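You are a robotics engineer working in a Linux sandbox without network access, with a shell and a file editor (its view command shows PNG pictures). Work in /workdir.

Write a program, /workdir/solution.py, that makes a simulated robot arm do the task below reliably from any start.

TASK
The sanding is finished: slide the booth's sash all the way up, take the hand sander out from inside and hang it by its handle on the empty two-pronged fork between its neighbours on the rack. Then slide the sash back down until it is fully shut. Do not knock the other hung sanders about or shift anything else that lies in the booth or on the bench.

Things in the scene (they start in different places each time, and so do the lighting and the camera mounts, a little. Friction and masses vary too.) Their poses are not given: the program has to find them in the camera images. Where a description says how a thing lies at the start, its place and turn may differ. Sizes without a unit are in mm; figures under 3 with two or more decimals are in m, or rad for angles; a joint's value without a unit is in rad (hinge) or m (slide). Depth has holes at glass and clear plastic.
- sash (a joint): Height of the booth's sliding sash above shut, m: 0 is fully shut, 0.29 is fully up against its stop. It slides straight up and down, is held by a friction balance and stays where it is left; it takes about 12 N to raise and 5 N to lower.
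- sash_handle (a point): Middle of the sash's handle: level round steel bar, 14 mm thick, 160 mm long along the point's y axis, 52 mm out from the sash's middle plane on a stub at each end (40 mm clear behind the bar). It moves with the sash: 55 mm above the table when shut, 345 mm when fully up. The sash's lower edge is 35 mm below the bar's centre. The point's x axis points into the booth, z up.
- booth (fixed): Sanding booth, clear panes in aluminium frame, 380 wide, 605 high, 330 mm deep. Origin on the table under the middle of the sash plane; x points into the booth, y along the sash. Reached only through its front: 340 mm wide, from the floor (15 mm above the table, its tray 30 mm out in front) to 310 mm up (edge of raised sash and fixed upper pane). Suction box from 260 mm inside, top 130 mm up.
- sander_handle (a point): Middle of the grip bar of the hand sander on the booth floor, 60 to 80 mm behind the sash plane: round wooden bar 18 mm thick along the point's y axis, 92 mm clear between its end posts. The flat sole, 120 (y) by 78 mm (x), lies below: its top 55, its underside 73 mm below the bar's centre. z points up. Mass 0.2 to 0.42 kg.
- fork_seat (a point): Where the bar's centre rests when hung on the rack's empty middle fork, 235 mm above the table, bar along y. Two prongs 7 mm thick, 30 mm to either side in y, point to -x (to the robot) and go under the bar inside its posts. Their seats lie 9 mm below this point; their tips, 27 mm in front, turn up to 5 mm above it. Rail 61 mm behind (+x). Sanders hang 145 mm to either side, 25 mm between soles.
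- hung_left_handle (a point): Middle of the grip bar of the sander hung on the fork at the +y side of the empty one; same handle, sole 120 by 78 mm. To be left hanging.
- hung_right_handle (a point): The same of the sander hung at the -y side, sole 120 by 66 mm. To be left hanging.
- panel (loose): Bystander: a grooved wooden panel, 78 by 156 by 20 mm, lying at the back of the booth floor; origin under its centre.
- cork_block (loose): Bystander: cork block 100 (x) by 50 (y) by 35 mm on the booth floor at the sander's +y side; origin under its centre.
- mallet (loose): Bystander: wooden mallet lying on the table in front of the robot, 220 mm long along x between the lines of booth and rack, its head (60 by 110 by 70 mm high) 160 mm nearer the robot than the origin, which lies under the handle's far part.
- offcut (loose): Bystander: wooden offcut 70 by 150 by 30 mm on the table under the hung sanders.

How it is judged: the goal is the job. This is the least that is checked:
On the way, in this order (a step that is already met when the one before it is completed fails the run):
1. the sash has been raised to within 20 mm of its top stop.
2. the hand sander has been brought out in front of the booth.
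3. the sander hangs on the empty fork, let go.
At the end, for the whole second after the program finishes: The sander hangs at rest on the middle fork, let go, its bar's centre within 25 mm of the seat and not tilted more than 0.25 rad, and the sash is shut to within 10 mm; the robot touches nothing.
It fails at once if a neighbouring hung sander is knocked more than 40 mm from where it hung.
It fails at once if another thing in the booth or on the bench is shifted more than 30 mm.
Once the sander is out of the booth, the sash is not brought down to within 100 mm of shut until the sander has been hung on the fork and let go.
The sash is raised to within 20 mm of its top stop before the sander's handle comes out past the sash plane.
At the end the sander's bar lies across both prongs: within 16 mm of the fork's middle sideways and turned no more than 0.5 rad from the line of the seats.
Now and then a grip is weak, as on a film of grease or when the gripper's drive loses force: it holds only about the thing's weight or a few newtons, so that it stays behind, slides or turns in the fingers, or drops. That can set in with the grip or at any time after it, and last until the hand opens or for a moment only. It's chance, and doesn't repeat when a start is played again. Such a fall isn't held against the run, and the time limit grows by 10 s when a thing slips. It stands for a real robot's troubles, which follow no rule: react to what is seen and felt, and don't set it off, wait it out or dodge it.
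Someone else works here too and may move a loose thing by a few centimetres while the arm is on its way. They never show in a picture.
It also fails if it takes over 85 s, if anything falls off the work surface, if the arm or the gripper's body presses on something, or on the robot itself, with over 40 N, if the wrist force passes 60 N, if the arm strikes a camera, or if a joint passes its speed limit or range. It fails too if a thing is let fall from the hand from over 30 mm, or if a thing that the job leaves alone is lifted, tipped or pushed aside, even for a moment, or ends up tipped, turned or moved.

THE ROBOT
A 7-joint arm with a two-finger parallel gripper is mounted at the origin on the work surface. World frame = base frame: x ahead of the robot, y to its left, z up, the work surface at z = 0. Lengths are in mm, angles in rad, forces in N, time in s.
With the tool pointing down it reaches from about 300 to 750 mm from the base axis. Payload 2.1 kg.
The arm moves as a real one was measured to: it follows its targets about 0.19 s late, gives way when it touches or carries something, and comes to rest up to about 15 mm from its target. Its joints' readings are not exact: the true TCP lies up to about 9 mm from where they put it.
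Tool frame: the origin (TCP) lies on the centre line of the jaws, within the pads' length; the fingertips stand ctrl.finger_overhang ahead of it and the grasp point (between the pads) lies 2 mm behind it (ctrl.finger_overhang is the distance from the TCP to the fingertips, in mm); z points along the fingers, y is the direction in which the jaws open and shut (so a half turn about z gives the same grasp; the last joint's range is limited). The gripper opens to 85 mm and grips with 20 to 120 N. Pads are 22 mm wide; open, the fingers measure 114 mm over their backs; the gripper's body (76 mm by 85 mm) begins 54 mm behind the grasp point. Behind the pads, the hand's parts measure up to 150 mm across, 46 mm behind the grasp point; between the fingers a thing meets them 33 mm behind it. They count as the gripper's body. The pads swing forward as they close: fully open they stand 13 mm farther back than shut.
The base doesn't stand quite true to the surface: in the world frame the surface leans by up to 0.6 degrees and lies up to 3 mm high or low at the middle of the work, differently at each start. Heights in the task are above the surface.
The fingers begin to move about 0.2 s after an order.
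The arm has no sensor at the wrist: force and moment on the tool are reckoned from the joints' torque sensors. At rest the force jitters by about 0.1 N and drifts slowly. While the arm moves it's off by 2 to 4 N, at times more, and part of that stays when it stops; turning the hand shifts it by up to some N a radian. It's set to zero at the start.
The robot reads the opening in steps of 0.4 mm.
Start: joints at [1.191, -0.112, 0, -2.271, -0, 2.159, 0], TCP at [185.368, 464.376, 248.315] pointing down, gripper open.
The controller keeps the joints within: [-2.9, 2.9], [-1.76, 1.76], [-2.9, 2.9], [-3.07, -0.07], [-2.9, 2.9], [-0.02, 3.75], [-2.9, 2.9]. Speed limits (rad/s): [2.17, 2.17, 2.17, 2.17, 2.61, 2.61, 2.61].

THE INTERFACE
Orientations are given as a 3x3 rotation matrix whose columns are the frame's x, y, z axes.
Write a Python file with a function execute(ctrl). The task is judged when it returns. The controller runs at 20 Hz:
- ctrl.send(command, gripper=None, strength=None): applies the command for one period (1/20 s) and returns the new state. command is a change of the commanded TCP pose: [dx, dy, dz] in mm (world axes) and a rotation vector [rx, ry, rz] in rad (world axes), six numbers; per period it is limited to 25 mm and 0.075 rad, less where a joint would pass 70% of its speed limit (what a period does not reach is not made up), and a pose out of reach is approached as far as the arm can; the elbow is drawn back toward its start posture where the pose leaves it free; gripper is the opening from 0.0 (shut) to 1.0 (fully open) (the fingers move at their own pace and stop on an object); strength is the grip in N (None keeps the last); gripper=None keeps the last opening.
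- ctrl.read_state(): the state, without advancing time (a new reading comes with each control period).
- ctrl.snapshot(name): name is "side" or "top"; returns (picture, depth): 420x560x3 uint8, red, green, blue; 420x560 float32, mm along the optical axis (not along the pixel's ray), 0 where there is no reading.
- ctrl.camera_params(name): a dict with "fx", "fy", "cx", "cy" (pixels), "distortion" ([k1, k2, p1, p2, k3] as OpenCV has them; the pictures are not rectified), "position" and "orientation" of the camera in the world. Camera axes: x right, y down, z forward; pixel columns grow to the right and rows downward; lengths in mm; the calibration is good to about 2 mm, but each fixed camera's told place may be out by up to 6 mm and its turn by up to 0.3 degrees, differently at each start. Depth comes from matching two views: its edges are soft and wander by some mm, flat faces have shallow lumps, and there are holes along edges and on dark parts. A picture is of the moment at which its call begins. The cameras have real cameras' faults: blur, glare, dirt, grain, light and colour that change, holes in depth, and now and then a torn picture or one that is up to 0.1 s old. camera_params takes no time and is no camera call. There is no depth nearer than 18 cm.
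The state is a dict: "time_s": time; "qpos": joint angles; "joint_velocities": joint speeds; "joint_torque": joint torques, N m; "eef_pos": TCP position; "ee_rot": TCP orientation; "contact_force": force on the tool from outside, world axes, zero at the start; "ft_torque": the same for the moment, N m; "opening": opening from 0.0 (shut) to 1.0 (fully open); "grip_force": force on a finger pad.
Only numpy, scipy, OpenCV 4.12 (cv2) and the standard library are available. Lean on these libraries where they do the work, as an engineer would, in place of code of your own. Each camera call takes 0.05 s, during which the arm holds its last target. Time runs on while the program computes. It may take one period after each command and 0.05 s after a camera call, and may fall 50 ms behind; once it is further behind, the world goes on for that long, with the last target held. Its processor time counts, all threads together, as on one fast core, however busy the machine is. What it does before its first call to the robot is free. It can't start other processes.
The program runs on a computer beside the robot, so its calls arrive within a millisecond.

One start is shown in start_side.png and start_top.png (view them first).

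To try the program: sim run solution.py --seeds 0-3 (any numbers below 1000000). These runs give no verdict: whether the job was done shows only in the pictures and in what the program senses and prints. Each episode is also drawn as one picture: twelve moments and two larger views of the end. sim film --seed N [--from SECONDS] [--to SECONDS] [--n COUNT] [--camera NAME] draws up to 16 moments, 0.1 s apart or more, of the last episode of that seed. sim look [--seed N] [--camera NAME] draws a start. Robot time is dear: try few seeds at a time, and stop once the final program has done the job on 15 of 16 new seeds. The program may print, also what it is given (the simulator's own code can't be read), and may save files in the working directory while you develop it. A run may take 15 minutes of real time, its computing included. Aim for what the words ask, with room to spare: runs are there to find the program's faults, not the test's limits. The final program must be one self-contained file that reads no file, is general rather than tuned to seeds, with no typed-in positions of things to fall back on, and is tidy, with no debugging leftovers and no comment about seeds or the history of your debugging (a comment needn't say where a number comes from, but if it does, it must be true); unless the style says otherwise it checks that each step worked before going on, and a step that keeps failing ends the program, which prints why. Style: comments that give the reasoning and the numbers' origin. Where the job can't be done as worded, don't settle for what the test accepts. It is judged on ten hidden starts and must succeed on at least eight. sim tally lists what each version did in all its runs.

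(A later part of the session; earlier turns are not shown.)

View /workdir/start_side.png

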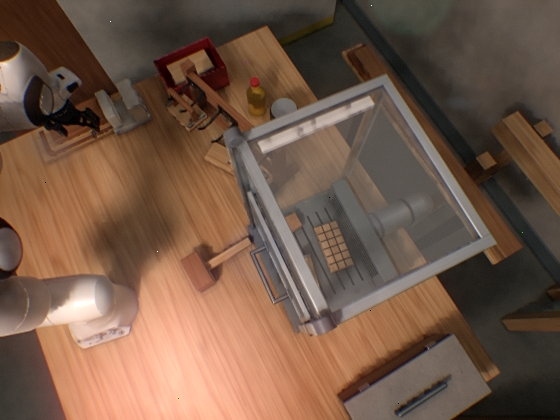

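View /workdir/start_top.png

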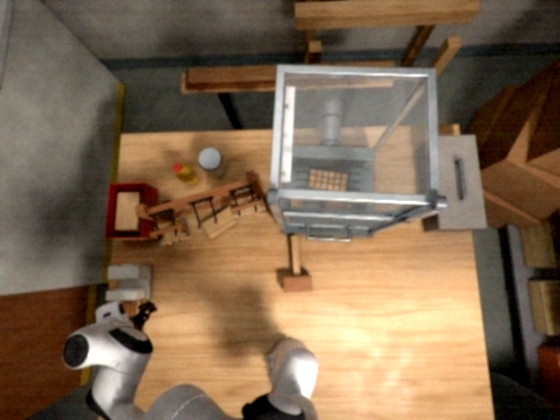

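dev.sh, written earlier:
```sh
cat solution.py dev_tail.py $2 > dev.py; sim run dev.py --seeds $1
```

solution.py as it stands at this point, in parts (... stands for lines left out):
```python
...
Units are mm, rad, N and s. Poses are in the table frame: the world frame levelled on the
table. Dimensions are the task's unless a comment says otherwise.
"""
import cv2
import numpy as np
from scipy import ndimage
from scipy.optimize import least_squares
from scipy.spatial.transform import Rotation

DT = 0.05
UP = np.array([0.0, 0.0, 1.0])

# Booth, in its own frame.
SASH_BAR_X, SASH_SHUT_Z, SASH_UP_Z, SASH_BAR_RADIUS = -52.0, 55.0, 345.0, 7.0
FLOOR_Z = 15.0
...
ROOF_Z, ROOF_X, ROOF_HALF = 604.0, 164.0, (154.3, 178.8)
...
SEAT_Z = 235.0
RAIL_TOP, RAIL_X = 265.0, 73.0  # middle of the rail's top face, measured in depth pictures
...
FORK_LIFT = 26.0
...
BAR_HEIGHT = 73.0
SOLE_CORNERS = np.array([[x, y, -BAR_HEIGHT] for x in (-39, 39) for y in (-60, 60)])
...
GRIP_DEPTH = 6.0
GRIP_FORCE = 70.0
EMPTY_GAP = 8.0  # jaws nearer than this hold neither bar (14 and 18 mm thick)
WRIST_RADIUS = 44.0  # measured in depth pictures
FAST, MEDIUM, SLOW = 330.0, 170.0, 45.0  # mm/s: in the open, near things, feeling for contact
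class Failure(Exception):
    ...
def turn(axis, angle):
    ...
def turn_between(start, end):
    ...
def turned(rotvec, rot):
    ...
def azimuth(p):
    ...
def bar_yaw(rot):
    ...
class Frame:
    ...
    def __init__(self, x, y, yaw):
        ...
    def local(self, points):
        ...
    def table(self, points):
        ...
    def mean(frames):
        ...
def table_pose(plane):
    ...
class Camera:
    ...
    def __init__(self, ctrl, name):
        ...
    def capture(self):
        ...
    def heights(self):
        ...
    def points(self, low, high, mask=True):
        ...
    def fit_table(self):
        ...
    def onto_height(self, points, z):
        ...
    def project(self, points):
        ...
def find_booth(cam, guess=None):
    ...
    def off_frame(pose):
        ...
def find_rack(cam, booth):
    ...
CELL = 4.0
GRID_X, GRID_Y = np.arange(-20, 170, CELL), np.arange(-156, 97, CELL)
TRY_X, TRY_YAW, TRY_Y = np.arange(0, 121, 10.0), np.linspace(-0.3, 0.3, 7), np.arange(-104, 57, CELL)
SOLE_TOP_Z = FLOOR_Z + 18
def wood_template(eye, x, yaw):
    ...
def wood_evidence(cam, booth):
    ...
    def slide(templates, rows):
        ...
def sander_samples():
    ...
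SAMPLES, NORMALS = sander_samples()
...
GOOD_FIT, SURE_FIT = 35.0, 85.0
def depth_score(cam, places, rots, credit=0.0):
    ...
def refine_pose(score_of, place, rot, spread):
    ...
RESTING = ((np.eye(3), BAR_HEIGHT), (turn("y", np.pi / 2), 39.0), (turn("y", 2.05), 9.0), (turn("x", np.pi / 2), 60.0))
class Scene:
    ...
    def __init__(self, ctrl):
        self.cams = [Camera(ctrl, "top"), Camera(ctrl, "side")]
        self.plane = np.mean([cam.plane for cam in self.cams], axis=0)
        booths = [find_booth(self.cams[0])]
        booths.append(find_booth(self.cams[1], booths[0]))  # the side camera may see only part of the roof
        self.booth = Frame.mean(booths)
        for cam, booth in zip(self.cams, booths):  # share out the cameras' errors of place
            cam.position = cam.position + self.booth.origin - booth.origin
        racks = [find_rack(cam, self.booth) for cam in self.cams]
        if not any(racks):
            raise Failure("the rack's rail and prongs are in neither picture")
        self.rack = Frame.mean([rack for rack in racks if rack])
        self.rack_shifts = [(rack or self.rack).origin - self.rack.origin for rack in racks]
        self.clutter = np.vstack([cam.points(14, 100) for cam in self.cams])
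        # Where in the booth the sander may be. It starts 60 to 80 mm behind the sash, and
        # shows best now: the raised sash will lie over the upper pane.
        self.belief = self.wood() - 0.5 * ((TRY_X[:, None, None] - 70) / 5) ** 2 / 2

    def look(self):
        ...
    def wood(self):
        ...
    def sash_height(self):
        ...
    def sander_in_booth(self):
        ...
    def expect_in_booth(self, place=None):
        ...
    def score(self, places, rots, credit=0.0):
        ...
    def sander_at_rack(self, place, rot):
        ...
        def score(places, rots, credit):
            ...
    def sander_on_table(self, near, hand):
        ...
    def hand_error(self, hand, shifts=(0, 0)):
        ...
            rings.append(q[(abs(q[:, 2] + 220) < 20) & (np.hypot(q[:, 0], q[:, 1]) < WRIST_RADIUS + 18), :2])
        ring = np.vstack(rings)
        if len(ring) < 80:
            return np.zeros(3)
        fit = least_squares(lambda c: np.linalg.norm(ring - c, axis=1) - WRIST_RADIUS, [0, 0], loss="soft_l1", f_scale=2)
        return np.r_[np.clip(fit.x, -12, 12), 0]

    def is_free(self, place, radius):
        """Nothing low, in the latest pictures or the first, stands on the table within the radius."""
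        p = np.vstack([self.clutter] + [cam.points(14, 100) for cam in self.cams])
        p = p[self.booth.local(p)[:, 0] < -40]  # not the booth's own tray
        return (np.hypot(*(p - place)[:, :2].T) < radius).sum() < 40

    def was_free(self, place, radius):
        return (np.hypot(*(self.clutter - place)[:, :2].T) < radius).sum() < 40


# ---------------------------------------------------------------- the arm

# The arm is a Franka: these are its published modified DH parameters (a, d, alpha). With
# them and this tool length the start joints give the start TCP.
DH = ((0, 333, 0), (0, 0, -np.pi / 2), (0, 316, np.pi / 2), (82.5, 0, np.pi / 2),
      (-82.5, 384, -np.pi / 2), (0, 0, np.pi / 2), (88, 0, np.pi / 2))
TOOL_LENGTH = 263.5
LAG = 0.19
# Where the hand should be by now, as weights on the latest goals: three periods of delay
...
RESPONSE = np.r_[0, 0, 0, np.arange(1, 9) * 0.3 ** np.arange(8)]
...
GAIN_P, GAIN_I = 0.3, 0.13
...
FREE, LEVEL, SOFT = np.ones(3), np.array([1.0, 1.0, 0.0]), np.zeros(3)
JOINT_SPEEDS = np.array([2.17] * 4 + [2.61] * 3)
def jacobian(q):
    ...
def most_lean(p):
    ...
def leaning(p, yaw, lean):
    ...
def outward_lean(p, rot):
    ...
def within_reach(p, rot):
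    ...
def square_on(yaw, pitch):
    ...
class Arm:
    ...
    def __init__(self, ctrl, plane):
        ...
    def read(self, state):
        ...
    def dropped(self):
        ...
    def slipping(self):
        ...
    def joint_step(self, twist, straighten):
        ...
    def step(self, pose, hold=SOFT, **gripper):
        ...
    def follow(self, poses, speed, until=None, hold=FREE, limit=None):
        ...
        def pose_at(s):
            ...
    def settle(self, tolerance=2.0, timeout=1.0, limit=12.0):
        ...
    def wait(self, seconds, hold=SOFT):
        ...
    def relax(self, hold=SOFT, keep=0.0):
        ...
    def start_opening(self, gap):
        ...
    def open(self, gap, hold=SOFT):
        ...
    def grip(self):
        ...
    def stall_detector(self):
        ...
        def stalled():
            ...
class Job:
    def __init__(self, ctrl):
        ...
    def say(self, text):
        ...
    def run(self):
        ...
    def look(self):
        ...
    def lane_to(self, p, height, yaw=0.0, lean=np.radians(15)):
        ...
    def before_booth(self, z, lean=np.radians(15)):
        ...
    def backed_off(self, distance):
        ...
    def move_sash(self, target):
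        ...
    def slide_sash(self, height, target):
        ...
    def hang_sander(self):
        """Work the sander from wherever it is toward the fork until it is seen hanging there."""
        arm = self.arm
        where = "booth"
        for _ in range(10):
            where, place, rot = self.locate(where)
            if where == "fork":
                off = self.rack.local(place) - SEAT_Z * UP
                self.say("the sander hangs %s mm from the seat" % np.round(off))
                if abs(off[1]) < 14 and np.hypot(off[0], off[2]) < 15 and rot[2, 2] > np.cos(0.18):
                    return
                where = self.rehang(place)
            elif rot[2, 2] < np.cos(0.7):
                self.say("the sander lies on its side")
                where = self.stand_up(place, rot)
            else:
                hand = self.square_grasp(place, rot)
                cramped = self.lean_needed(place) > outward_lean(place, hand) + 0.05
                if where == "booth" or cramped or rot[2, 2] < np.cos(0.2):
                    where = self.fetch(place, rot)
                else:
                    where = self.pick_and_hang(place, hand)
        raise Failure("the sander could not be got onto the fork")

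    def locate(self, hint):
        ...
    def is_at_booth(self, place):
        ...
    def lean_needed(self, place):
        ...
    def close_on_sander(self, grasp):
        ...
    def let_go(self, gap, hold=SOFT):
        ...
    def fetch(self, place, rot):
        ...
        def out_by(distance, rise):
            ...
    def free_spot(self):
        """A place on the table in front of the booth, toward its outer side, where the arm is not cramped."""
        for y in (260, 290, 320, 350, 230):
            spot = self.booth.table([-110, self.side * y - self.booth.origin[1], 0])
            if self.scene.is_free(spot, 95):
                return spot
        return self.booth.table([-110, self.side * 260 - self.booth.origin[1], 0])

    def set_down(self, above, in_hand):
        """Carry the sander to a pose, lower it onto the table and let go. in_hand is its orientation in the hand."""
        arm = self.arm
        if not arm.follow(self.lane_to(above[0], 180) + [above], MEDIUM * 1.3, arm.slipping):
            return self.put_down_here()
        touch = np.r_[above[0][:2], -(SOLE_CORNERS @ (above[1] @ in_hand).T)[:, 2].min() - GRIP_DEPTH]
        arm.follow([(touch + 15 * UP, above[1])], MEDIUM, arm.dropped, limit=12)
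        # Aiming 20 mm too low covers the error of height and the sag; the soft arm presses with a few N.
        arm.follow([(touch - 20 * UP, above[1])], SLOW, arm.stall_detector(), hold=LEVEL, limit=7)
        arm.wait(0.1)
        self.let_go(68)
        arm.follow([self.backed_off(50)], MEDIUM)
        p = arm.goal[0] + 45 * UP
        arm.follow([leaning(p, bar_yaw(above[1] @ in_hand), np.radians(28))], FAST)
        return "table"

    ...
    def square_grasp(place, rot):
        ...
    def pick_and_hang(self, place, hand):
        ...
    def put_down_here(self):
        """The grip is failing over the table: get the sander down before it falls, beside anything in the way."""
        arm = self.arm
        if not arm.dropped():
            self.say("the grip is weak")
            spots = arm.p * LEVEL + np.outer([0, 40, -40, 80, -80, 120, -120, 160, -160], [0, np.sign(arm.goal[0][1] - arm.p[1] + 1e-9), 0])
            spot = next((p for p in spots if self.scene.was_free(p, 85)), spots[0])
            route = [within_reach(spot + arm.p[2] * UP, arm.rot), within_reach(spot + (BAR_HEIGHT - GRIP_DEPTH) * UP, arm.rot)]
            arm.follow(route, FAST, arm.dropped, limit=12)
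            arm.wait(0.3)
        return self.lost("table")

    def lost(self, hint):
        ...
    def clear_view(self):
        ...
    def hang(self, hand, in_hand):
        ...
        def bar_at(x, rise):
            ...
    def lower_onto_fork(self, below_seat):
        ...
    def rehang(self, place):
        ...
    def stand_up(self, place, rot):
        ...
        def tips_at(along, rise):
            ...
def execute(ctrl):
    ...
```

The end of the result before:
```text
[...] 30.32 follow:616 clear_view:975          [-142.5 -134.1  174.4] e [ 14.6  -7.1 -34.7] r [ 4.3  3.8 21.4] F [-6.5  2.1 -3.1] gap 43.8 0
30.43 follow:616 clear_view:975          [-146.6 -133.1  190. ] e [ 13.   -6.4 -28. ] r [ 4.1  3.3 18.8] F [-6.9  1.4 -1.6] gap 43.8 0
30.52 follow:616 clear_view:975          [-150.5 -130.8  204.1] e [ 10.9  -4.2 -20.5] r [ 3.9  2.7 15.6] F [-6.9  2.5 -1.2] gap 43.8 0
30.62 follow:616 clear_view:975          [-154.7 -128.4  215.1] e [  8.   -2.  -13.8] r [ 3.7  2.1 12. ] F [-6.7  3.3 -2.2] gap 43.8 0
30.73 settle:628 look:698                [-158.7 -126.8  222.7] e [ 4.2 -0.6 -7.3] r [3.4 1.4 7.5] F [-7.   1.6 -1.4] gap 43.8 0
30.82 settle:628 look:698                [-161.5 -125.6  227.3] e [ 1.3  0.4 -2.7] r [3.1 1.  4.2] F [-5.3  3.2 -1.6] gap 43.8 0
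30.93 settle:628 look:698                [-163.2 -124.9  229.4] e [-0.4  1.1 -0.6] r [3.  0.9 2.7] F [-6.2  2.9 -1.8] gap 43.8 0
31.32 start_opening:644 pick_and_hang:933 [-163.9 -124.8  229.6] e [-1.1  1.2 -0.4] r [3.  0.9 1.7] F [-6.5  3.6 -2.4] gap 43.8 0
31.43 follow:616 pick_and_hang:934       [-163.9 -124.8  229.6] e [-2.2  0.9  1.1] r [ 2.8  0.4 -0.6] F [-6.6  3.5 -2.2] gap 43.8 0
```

```bash
cd /workdir && cp solution.py sol_v12.py && python3 - <<'E'
exec(open('ed.py').read())
rep("""        self.clutter = np.vstack([cam.points(14, 100) for cam in self.cams])
""","""        self.clutter = self.first_clutter = self.low_things()
""")
between("    def is_free(self, place, radius):","\n\n# ---------------------------------------------------------------- the arm",
'''    def low_things(self):
        """Points of things on the table that a sander must not be stood on, leaving out the booth's own tray."""
        p = np.vstack([cam.points(14, 100) for cam in self.cams])
        p = p[(p[:, 0] > 150) & (p[:, 0] < 700)]
        q = self.booth.local(p)
        return p[(q[:, 0] < -70) | (abs(q[:, 1]) > 200)]

    def note_clutter(self, sander):
        """Things may have been moved or be hidden now, so the first and the latest pictures both count."""
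        now = self.low_things()
        self.clutter = np.vstack([self.first_clutter, now[np.hypot(*(now - sander)[:, :2].T) > 85]])

    def first_free(self, places, radius):
        """The first of the places with nothing within the radius (but for stray points), or else the emptiest."""
        crowd = cKDTree(self.clutter[:, :2], balanced_tree=False).query_ball_point(places[:, :2], radius, return_length=True)
        return places[np.argmin(np.maximum(crowd, 40))]
''')
rep("from scipy.spatial.transform","from scipy.spatial import cKDTree\nfrom scipy.spatial.transform")
rep("""            where, place, rot = self.locate(where)
""","""            where, place, rot = self.locate(where)
            self.scene.note_clutter(place)
""")
between("        for y in (260, 290, 320, 350, 230):","\n    def set_down",
'''        spots = [[-110, self.side * y - self.booth.origin[1], 0] for y in (260, 290, 320, 350, 230)]
        return self.scene.first_free(self.booth.table(spots), 95)
''')
between("            spots = arm.p * LEVEL + np.outer","            arm.wait(0.3)\n        return self.lost",
'''            here = (arm.p + arm.goal[0]) / 2  # about where the lagging hand can stop
            route = []
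            if arm.p[2] > 115:  # lower than that it has only just been lifted, and its place is free
                # Only the lane and the table before it are sure to be clear of booth and rack above.
                spots = np.array([[min(here[0], self.lane) - dx, here[1] + dy, here[2]]
                                  for dx in (0, 30) for dy in range(-200, 201, 20)])
                here = self.scene.first_free(spots[np.argsort(np.linalg.norm(spots - here, axis=1))], 85)
                route.append(within_reach(here, arm.goal[1]))
            route.append(within_reach(np.r_[here[:2], BAR_HEIGHT - GRIP_DEPTH], arm.goal[1]))
            arm.follow(route, FAST, arm.dropped, limit=12)
''')
save()
E
python3 - <<'E'
import sys; sys.path.insert(0,'/workdir')
import pickle,glob,os,numpy as np,time,cv2
from solution import *
np.set_printoptions(precision=0,suppress=True,linewidth=200)
for f in sorted(glob.glob('/workdir/data/r_*.pkl'),key=os.path.getmtime)[-9:]:
    o=pickle.load(open(f,'rb'))
    sc=Scene.__new__(Scene); sc.booth=Frame(*o['B']); rack=Frame(*o['K']); sc.cams=[]
    for n,(m,p,r) in o['par'].items():
        c=Camera.__new__(Camera); c.matrix,c.position,c.rot=m,p,r
        u,v=np.meshgrid(np.arange(560),np.arange(420)); c.rays=np.dstack([u,v,np.ones_like(u)])@(r@np.linalg.inv(m)).T
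        c.depth=[s for s in o['shots'] if s[0]==n][0][3].astype(np.float32)/8; sc.cams.append(c)
    t=time.time(); sc.clutter=sc.low_things(); t1=time.time()
    lane=min(420,*(fr.table([-110,y,0])[0] for fr in (sc.booth,rack) for y in (0,-200*np.sign(fr.origin[1]))))
    res=[]
    for y in range(-300,301,50):
        here=np.array([lane,y,170]); spots=np.array([[lane-dx,y+dy,170] for dx in (0,30) for dy in range(-200,201,20)])
        t2=time.time(); res.append((sc.first_free(spots[np.argsort(np.linalg.norm(spots-here,axis=1))],85)-here)[:2]); t3=time.time()
    print(f[-8:],len(sc.clutter),'%.3f %.3f'%(t1-t,t3-t2),round(lane),np.array(res).T[1], np.array(res).T[0].min())
E
```

```text
5129.pkl 9539 0.009 0.001 390 [   0.    0.    0.    0.    0.  -60. -100.   80.   40.    0.    0.    0.    0.] -30.0
4723.pkl 10443 0.011 0.002 350 [   0.    0.    0.    0.  -20.  -80. -120.   80.   40.    0.    0.    0.    0.] 0.0
5386.pkl 12569 0.008 0.002 379 [  0.   0.   0. -40. -80. 120.  80.  20.   0.   0.   0.   0.   0.] 0.0
5597.pkl 11563 0.011 0.002 371 [  0.   0.   0.   0. -20. -80. 120.  80.  20.   0.   0.   0.   0.] 0.0
4735.pkl 12624 0.011 0.002 364 [  0.   0.   0.   0.   0. -60. 100.  60.   0.   0.   0.   0.   0.] 0.0
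4877.pkl 9497 0.010 0.002 378 [  0.   0.   0.   0. -20. -80. 100.  40.   0.   0.   0.   0.   0.] 0.0
5461.pkl 13275 0.010 0.003 396 [   0.    0.    0.    0.    0.  -60. -100.   60.   20.    0.    0.    0.    0.] 0.0
4766.pkl 9189 0.011 0.001 356 [  0.   0.   0.   0. -20. -60. 100.  60.   0.   0.   0.   0.   0.] 0.0
5770.pkl 12299 0.008 0.002 420 [  0   0   0   0 -20 -80  80  40   0   0   0   0   0] 0
```

```bash
cd /workdir && cat > hk.py <<'E'
def drop_when(j,cond,n=10):
    a=j.arm; st=a.step; S={'k':None}
    def step(pose,hold=SOFT,**g):
        if S['k'] is None:
            f=sys._getframe(1); nm=set()
            while f: nm.add(f.f_code.co_name); f=f.f_back
            if cond(a,nm): S['k']=0; g=dict(gripper=0.35); print('   FORCED DROP at',a.state['time_s'],a.p)
        elif S['k']<n:
            S['k']+=1
            if 'gripper' in g: S['k']=n
            elif S['k']==n: g=dict(gripper=0.0)
        st(pose,hold,**g)
    a.step=step
E
(cat hk.py; cat <<'E'
def HOOK(j): drop_when(j,lambda a,nm:'pick_and_hang' in nm and 10<a.gap<20 and a.p[2]>150 and a.p[1]*j.side<150)
E
) > h1.py; bash dev.sh 11-12 h1.py
```

```text
seed 11: stopped at 55.48 s: the arm or the gripper's body pressed on something with over 40 N (gripper body/arm wrist3 on sash_c6) (55.48 s, 1.06 s of it while the program computed)
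  peaks (forces smoothed over 0.04 s; joint_speed as a share of its limit): {'wrist_N': 39.48, 'joint_speed': 0.59}
  printed:
    booth [572.95 204.32   0.  ] rack [ 579.47 -247.91    0.  ]
     11.3 s: the sash is 290 mm above shut
     13.0 s: fetching the sander from [641. 174.  88.]
           table fit (array([457.06, 353.93,  72.04]), array([ 0.  , -0.  ,  0.21]), 89)
     23.2 s: picking the sander up at [457. 354.  72.]
       FORCED DROP at 28.1167 [429.42 141.32 161.39]
     28.4 s: the grip is weak
     29.3 s: the sander is not held
           table fit (array([425.6 ,  38.05,  29.06]), array([ 2.24,  0.9 , -1.37]), 53)
     31.8 s: the sander lies on its side
           table fit (array([459.55,  29.91,  61.12]), array([ 0.04, -0.11,  0.35]), 65)
     38.6 s: picking the sander up at [460.  30.  61.]
           rack fit [-108.36    9.03  238.8 ] [0.03 0.07 0.02] 22
     46.1 s: the bar sits [ -9.   7. -14.] mm from the TCP, turned 0.08 rad
     46.1 s: that grip will not do for the fork
           table fit (array([498.13, 254.69,  69.03]), array([0.02, 1.44, 0.03]), 53)
     53.4 s: the sander lies on its side
seed 12: ran (80.37 s, 0.62 s of it while the program computed)
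  peaks (forces smoothed over 0.04 s; joint_speed as a share of its limit): {'wrist_N': 22.45, 'joint_speed': 0.53}
  printed:
    booth [ 513.   -201.34    0.  ] rack [482.92 253.79   0.  ]
     12.0 s: the sash is 290 mm above shut
     13.9 s: fetching the sander from [ 572. -222.   88.]
           table fit (array([ 380.04, -276.45,   71.5 ]), array([0.01, 0.01, 2.72]), 100)
     23.6 s: picking the sander up at [ 380. -276.   72.]
       FORCED DROP at 28.0417 [ 377.1  -139.11  166.16]
     28.3 s: the grip is weak
     29.2 s: the sander is not held
           table fit (array([356.25, -56.13,  75.45]), array([-2.44,  0.03,  1.77]), 47)
     31.8 s: the sander lies on its side
           table fit (array([364.97, -60.63,  91.61]), array([ 0.14, -0.5 ,  2.96]), 90)
     39.5 s: fetching the sander from [365. -61.  92.]
           table fit (array([ 394.38, -227.43,   72.72]), array([ 0.03, -0.05,  2.67]), 109)
     48.3 s: picking the sander up at [ 394. -227.   73.]
     52.8 s: the grip is weak
     53.9 s: the sander is not held
           table fit (array([ 341.67, -106.53,   72.55]), array([-0.01,  0.01, -0.03]), 94)
     56.5 s: picking the sander up at [ 342. -107.   73.]
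           rack fit [-93.14  -0.25 259.97] [0.02 0.01 0.  ] 75
     63.4 s: the bar sits [ 1.  4. -7.] mm from the TCP, turned 0.02 rad
           rack fit [  1.59  -3.55 234.24] [ 0.   -0.03  0.01] 122
     69.3 s: the sander hangs [ 2. -4. -1.] mm from the seat
     79.1 s: the sash is -1 mm above shut
    offset [ 8.73 -0.44  5.05] qmin [-0.8  -0.85 -0.36 -3.05 -0.36  1.98 -0.04] qmax [ 1.19  0.45  0.73 -2.24  0.52  3.66  2.18]
    file 5130
seed 11 drawn, picture: /workdir/pics/film_48_11.png
seed 12 drawn, picture: /workdir/pics/film_48_12.png
2 run
```

View /workdir/pics/film_48_11.png

View /workdir/pics/film_48_12.png

```bash
cd /workdir && sim tally | tail -3; sim film --seed 11 --from 27.8 --to 46 --n 16 --camera side; sim film --seed 12 --from 27.8 --to 42 --n 16 --camera side; ls -t data/r_* | head -3; cat ov.py
```

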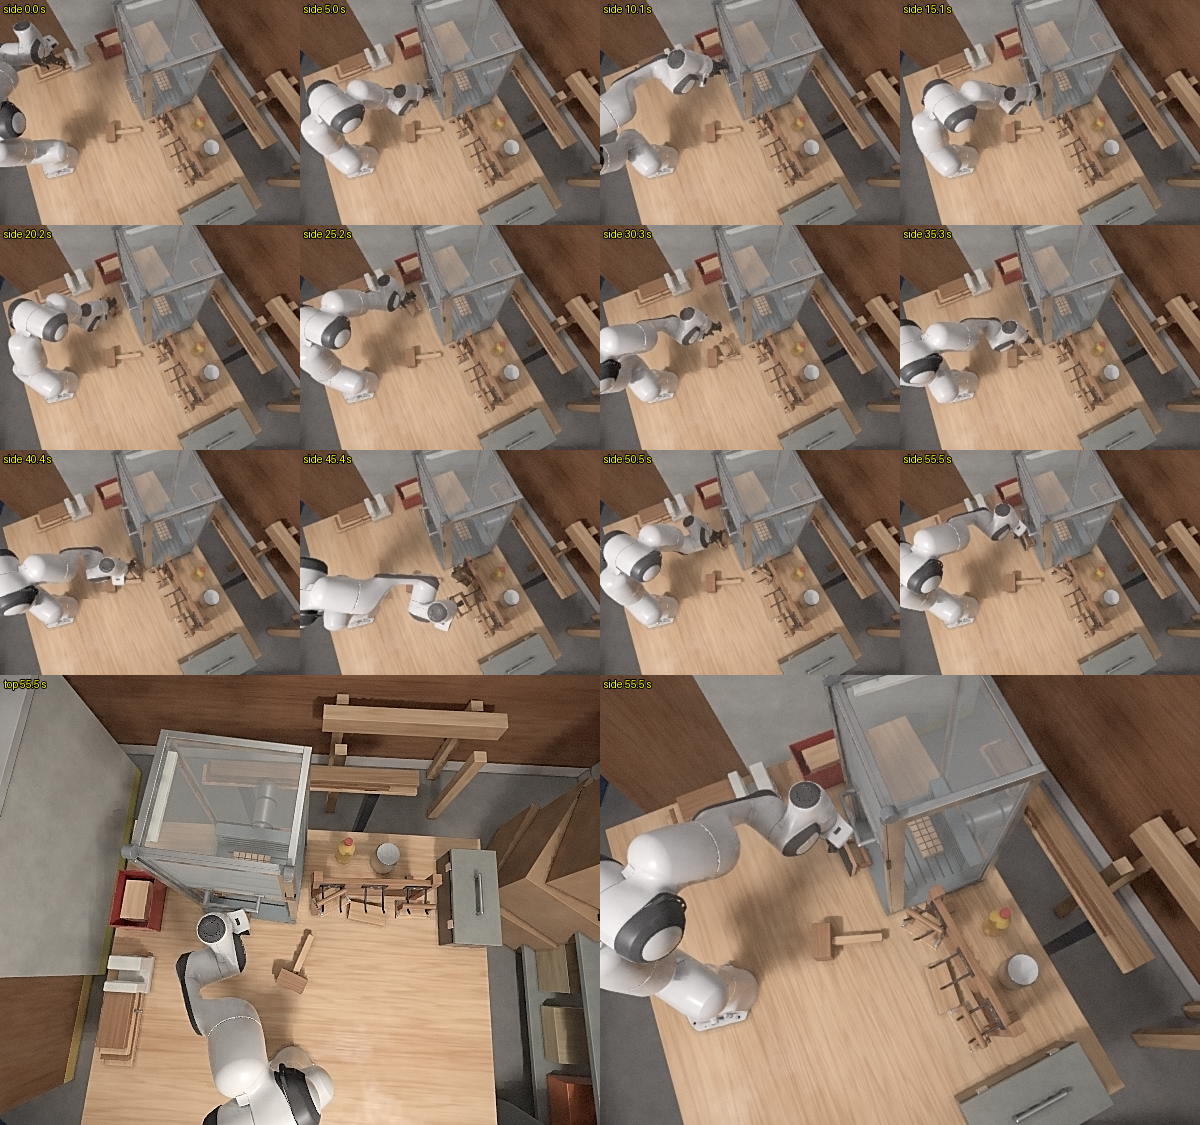

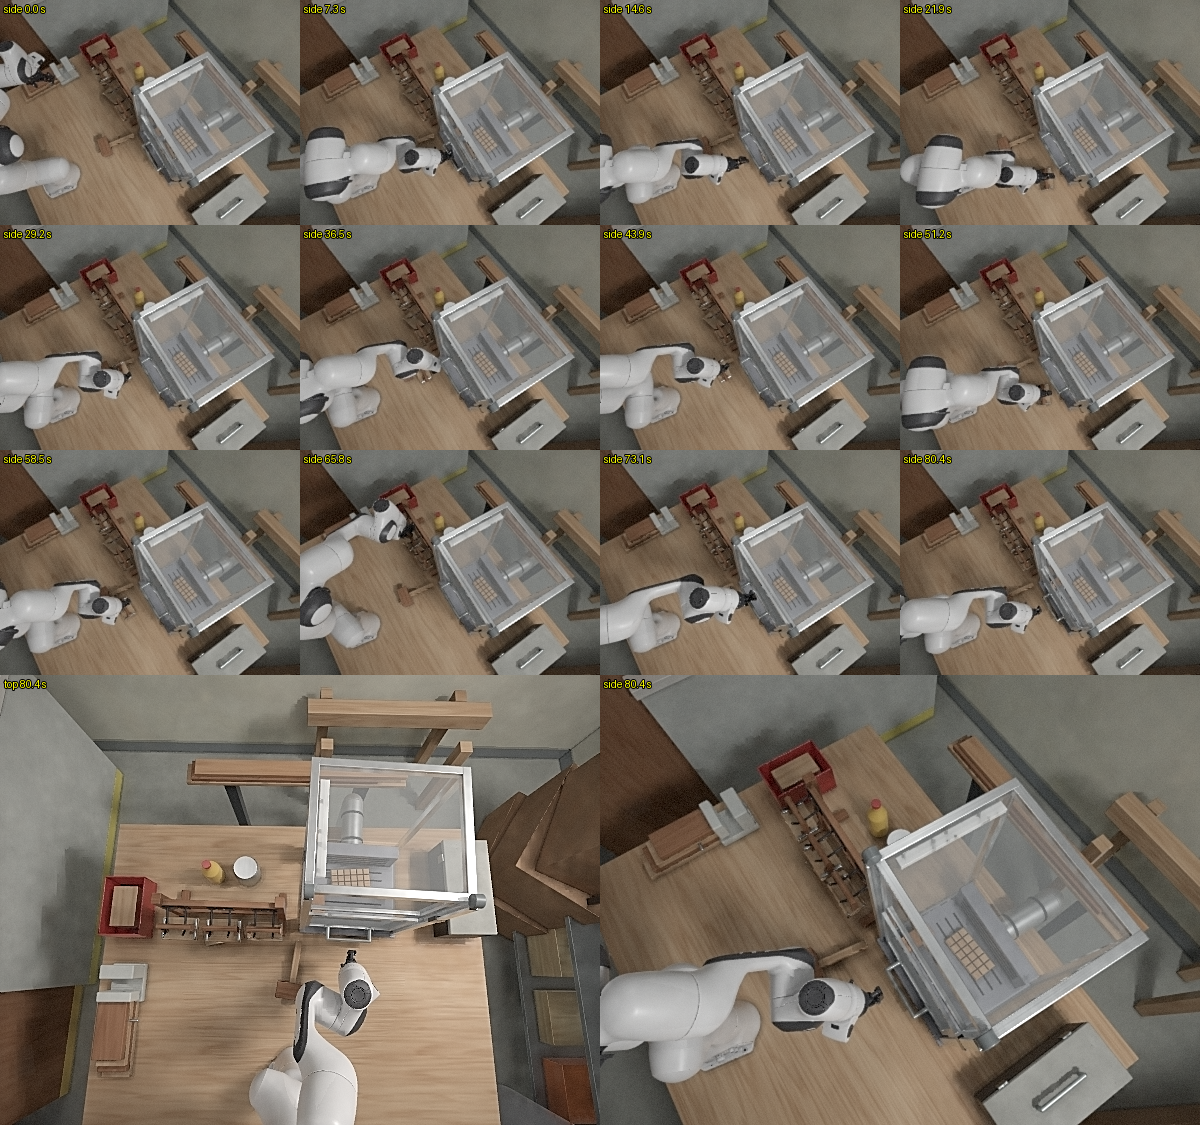

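```text
version 12, dev.py: 6 runs, on seeds 5-10; peak wrist force 26 N, highest fall 0 mm, largest shift of a thing to be left alone 0 mm
version 13, dev.py: 2 runs, on seeds 11-12; peak wrist force 40 N, highest fall 32 mm, largest shift of a thing to be left alone 53 mm
The program as it stands hasn't run.
picture: /workdir/pics/part_1_11.png
picture: /workdir/pics/part_2_12.png
data/r_5130.pkl
data/r_5770.pkl
data/r_4766.pkl
from he import *
rows=[]
for f,t in [a.split(':') for a in sys.argv[1:]]:
    o=pickle.load(open(f'data/r_{f}.pkl','rb')); W,org=table_pose(o['plane']); row=[]
    sh=[x for x in o['shots'] if abs(x[1]['time_s']-float(t))<.5][:2]; cams=[mk(o,n,im,d) for n,s,im,d in sh]
    sc=Scene.__new__(Scene); sc.cams=cams; sc.rack=Frame(*o['K']); sc.rack_shifts=o['shifts']
    s=sh[1][1]; p=(s['eef_pos']-org)@W; R=s['ee_rot']
    if p[2]>200: shf=o['shifts']; pl,ro,q=sc.sander_at_rack(p-6*R[:,2],sc.rack.rot)
    else:
        shf=(0,0)
        for c,x in zip(cams,o['shots']): c.first_depth=x[3]/8.
        pl,ro,q=sc.sander_on_table(p,(p,R))
    print(f,t,[((x[1]['eef_pos']-org)@W) for x in sh],'he',sc.hand_error((p,R),shf),(pl-p)@R,q)
    for c,k in zip(cams,shf):
        u=c.project(pl+k); a=(u-45).astype(int); K=5
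        h=cv2.applyColorMap(np.clip((np.nan_to_num(c.heights(),neginf=0)-pl[2]+90)/300*255,0,255).astype(np.uint8),cv2.COLORMAP_TURBO)
        for im in (c.image[...,::-1],h):
            im=cv2.resize(im[a[1]:a[1]+90,a[0]:a[0]+90],None,fx=K,fy=K,interpolation=cv2.INTER_CUBIC)
            def dot(P,col):
                for v in (c.project(np.array(P)+k)-a+.5)*K: cv2.circle(im,tuple(v.astype(int)),2,col,-1)
            dot(pl+np.array([[x,y,-55] for x in(-39,39) for y in(-60,60)]+[[0,-58,5],[0,58,5],[0,0,5]])@ro.T,(0,255,0))
            dot(p+np.array([[0,y,-z] for y,z in((0,0),(-60,60),(60,60),(-20,10),(20,10))])@R.T,(255,0,255)); row.append(im)
    rows.append(np.hstack(row))
cv2.imwrite('pics/o.png',np.vstack(rows))
```

View /workdir/pics/part_1_11.png

View /workdir/pics/part_2_12.png

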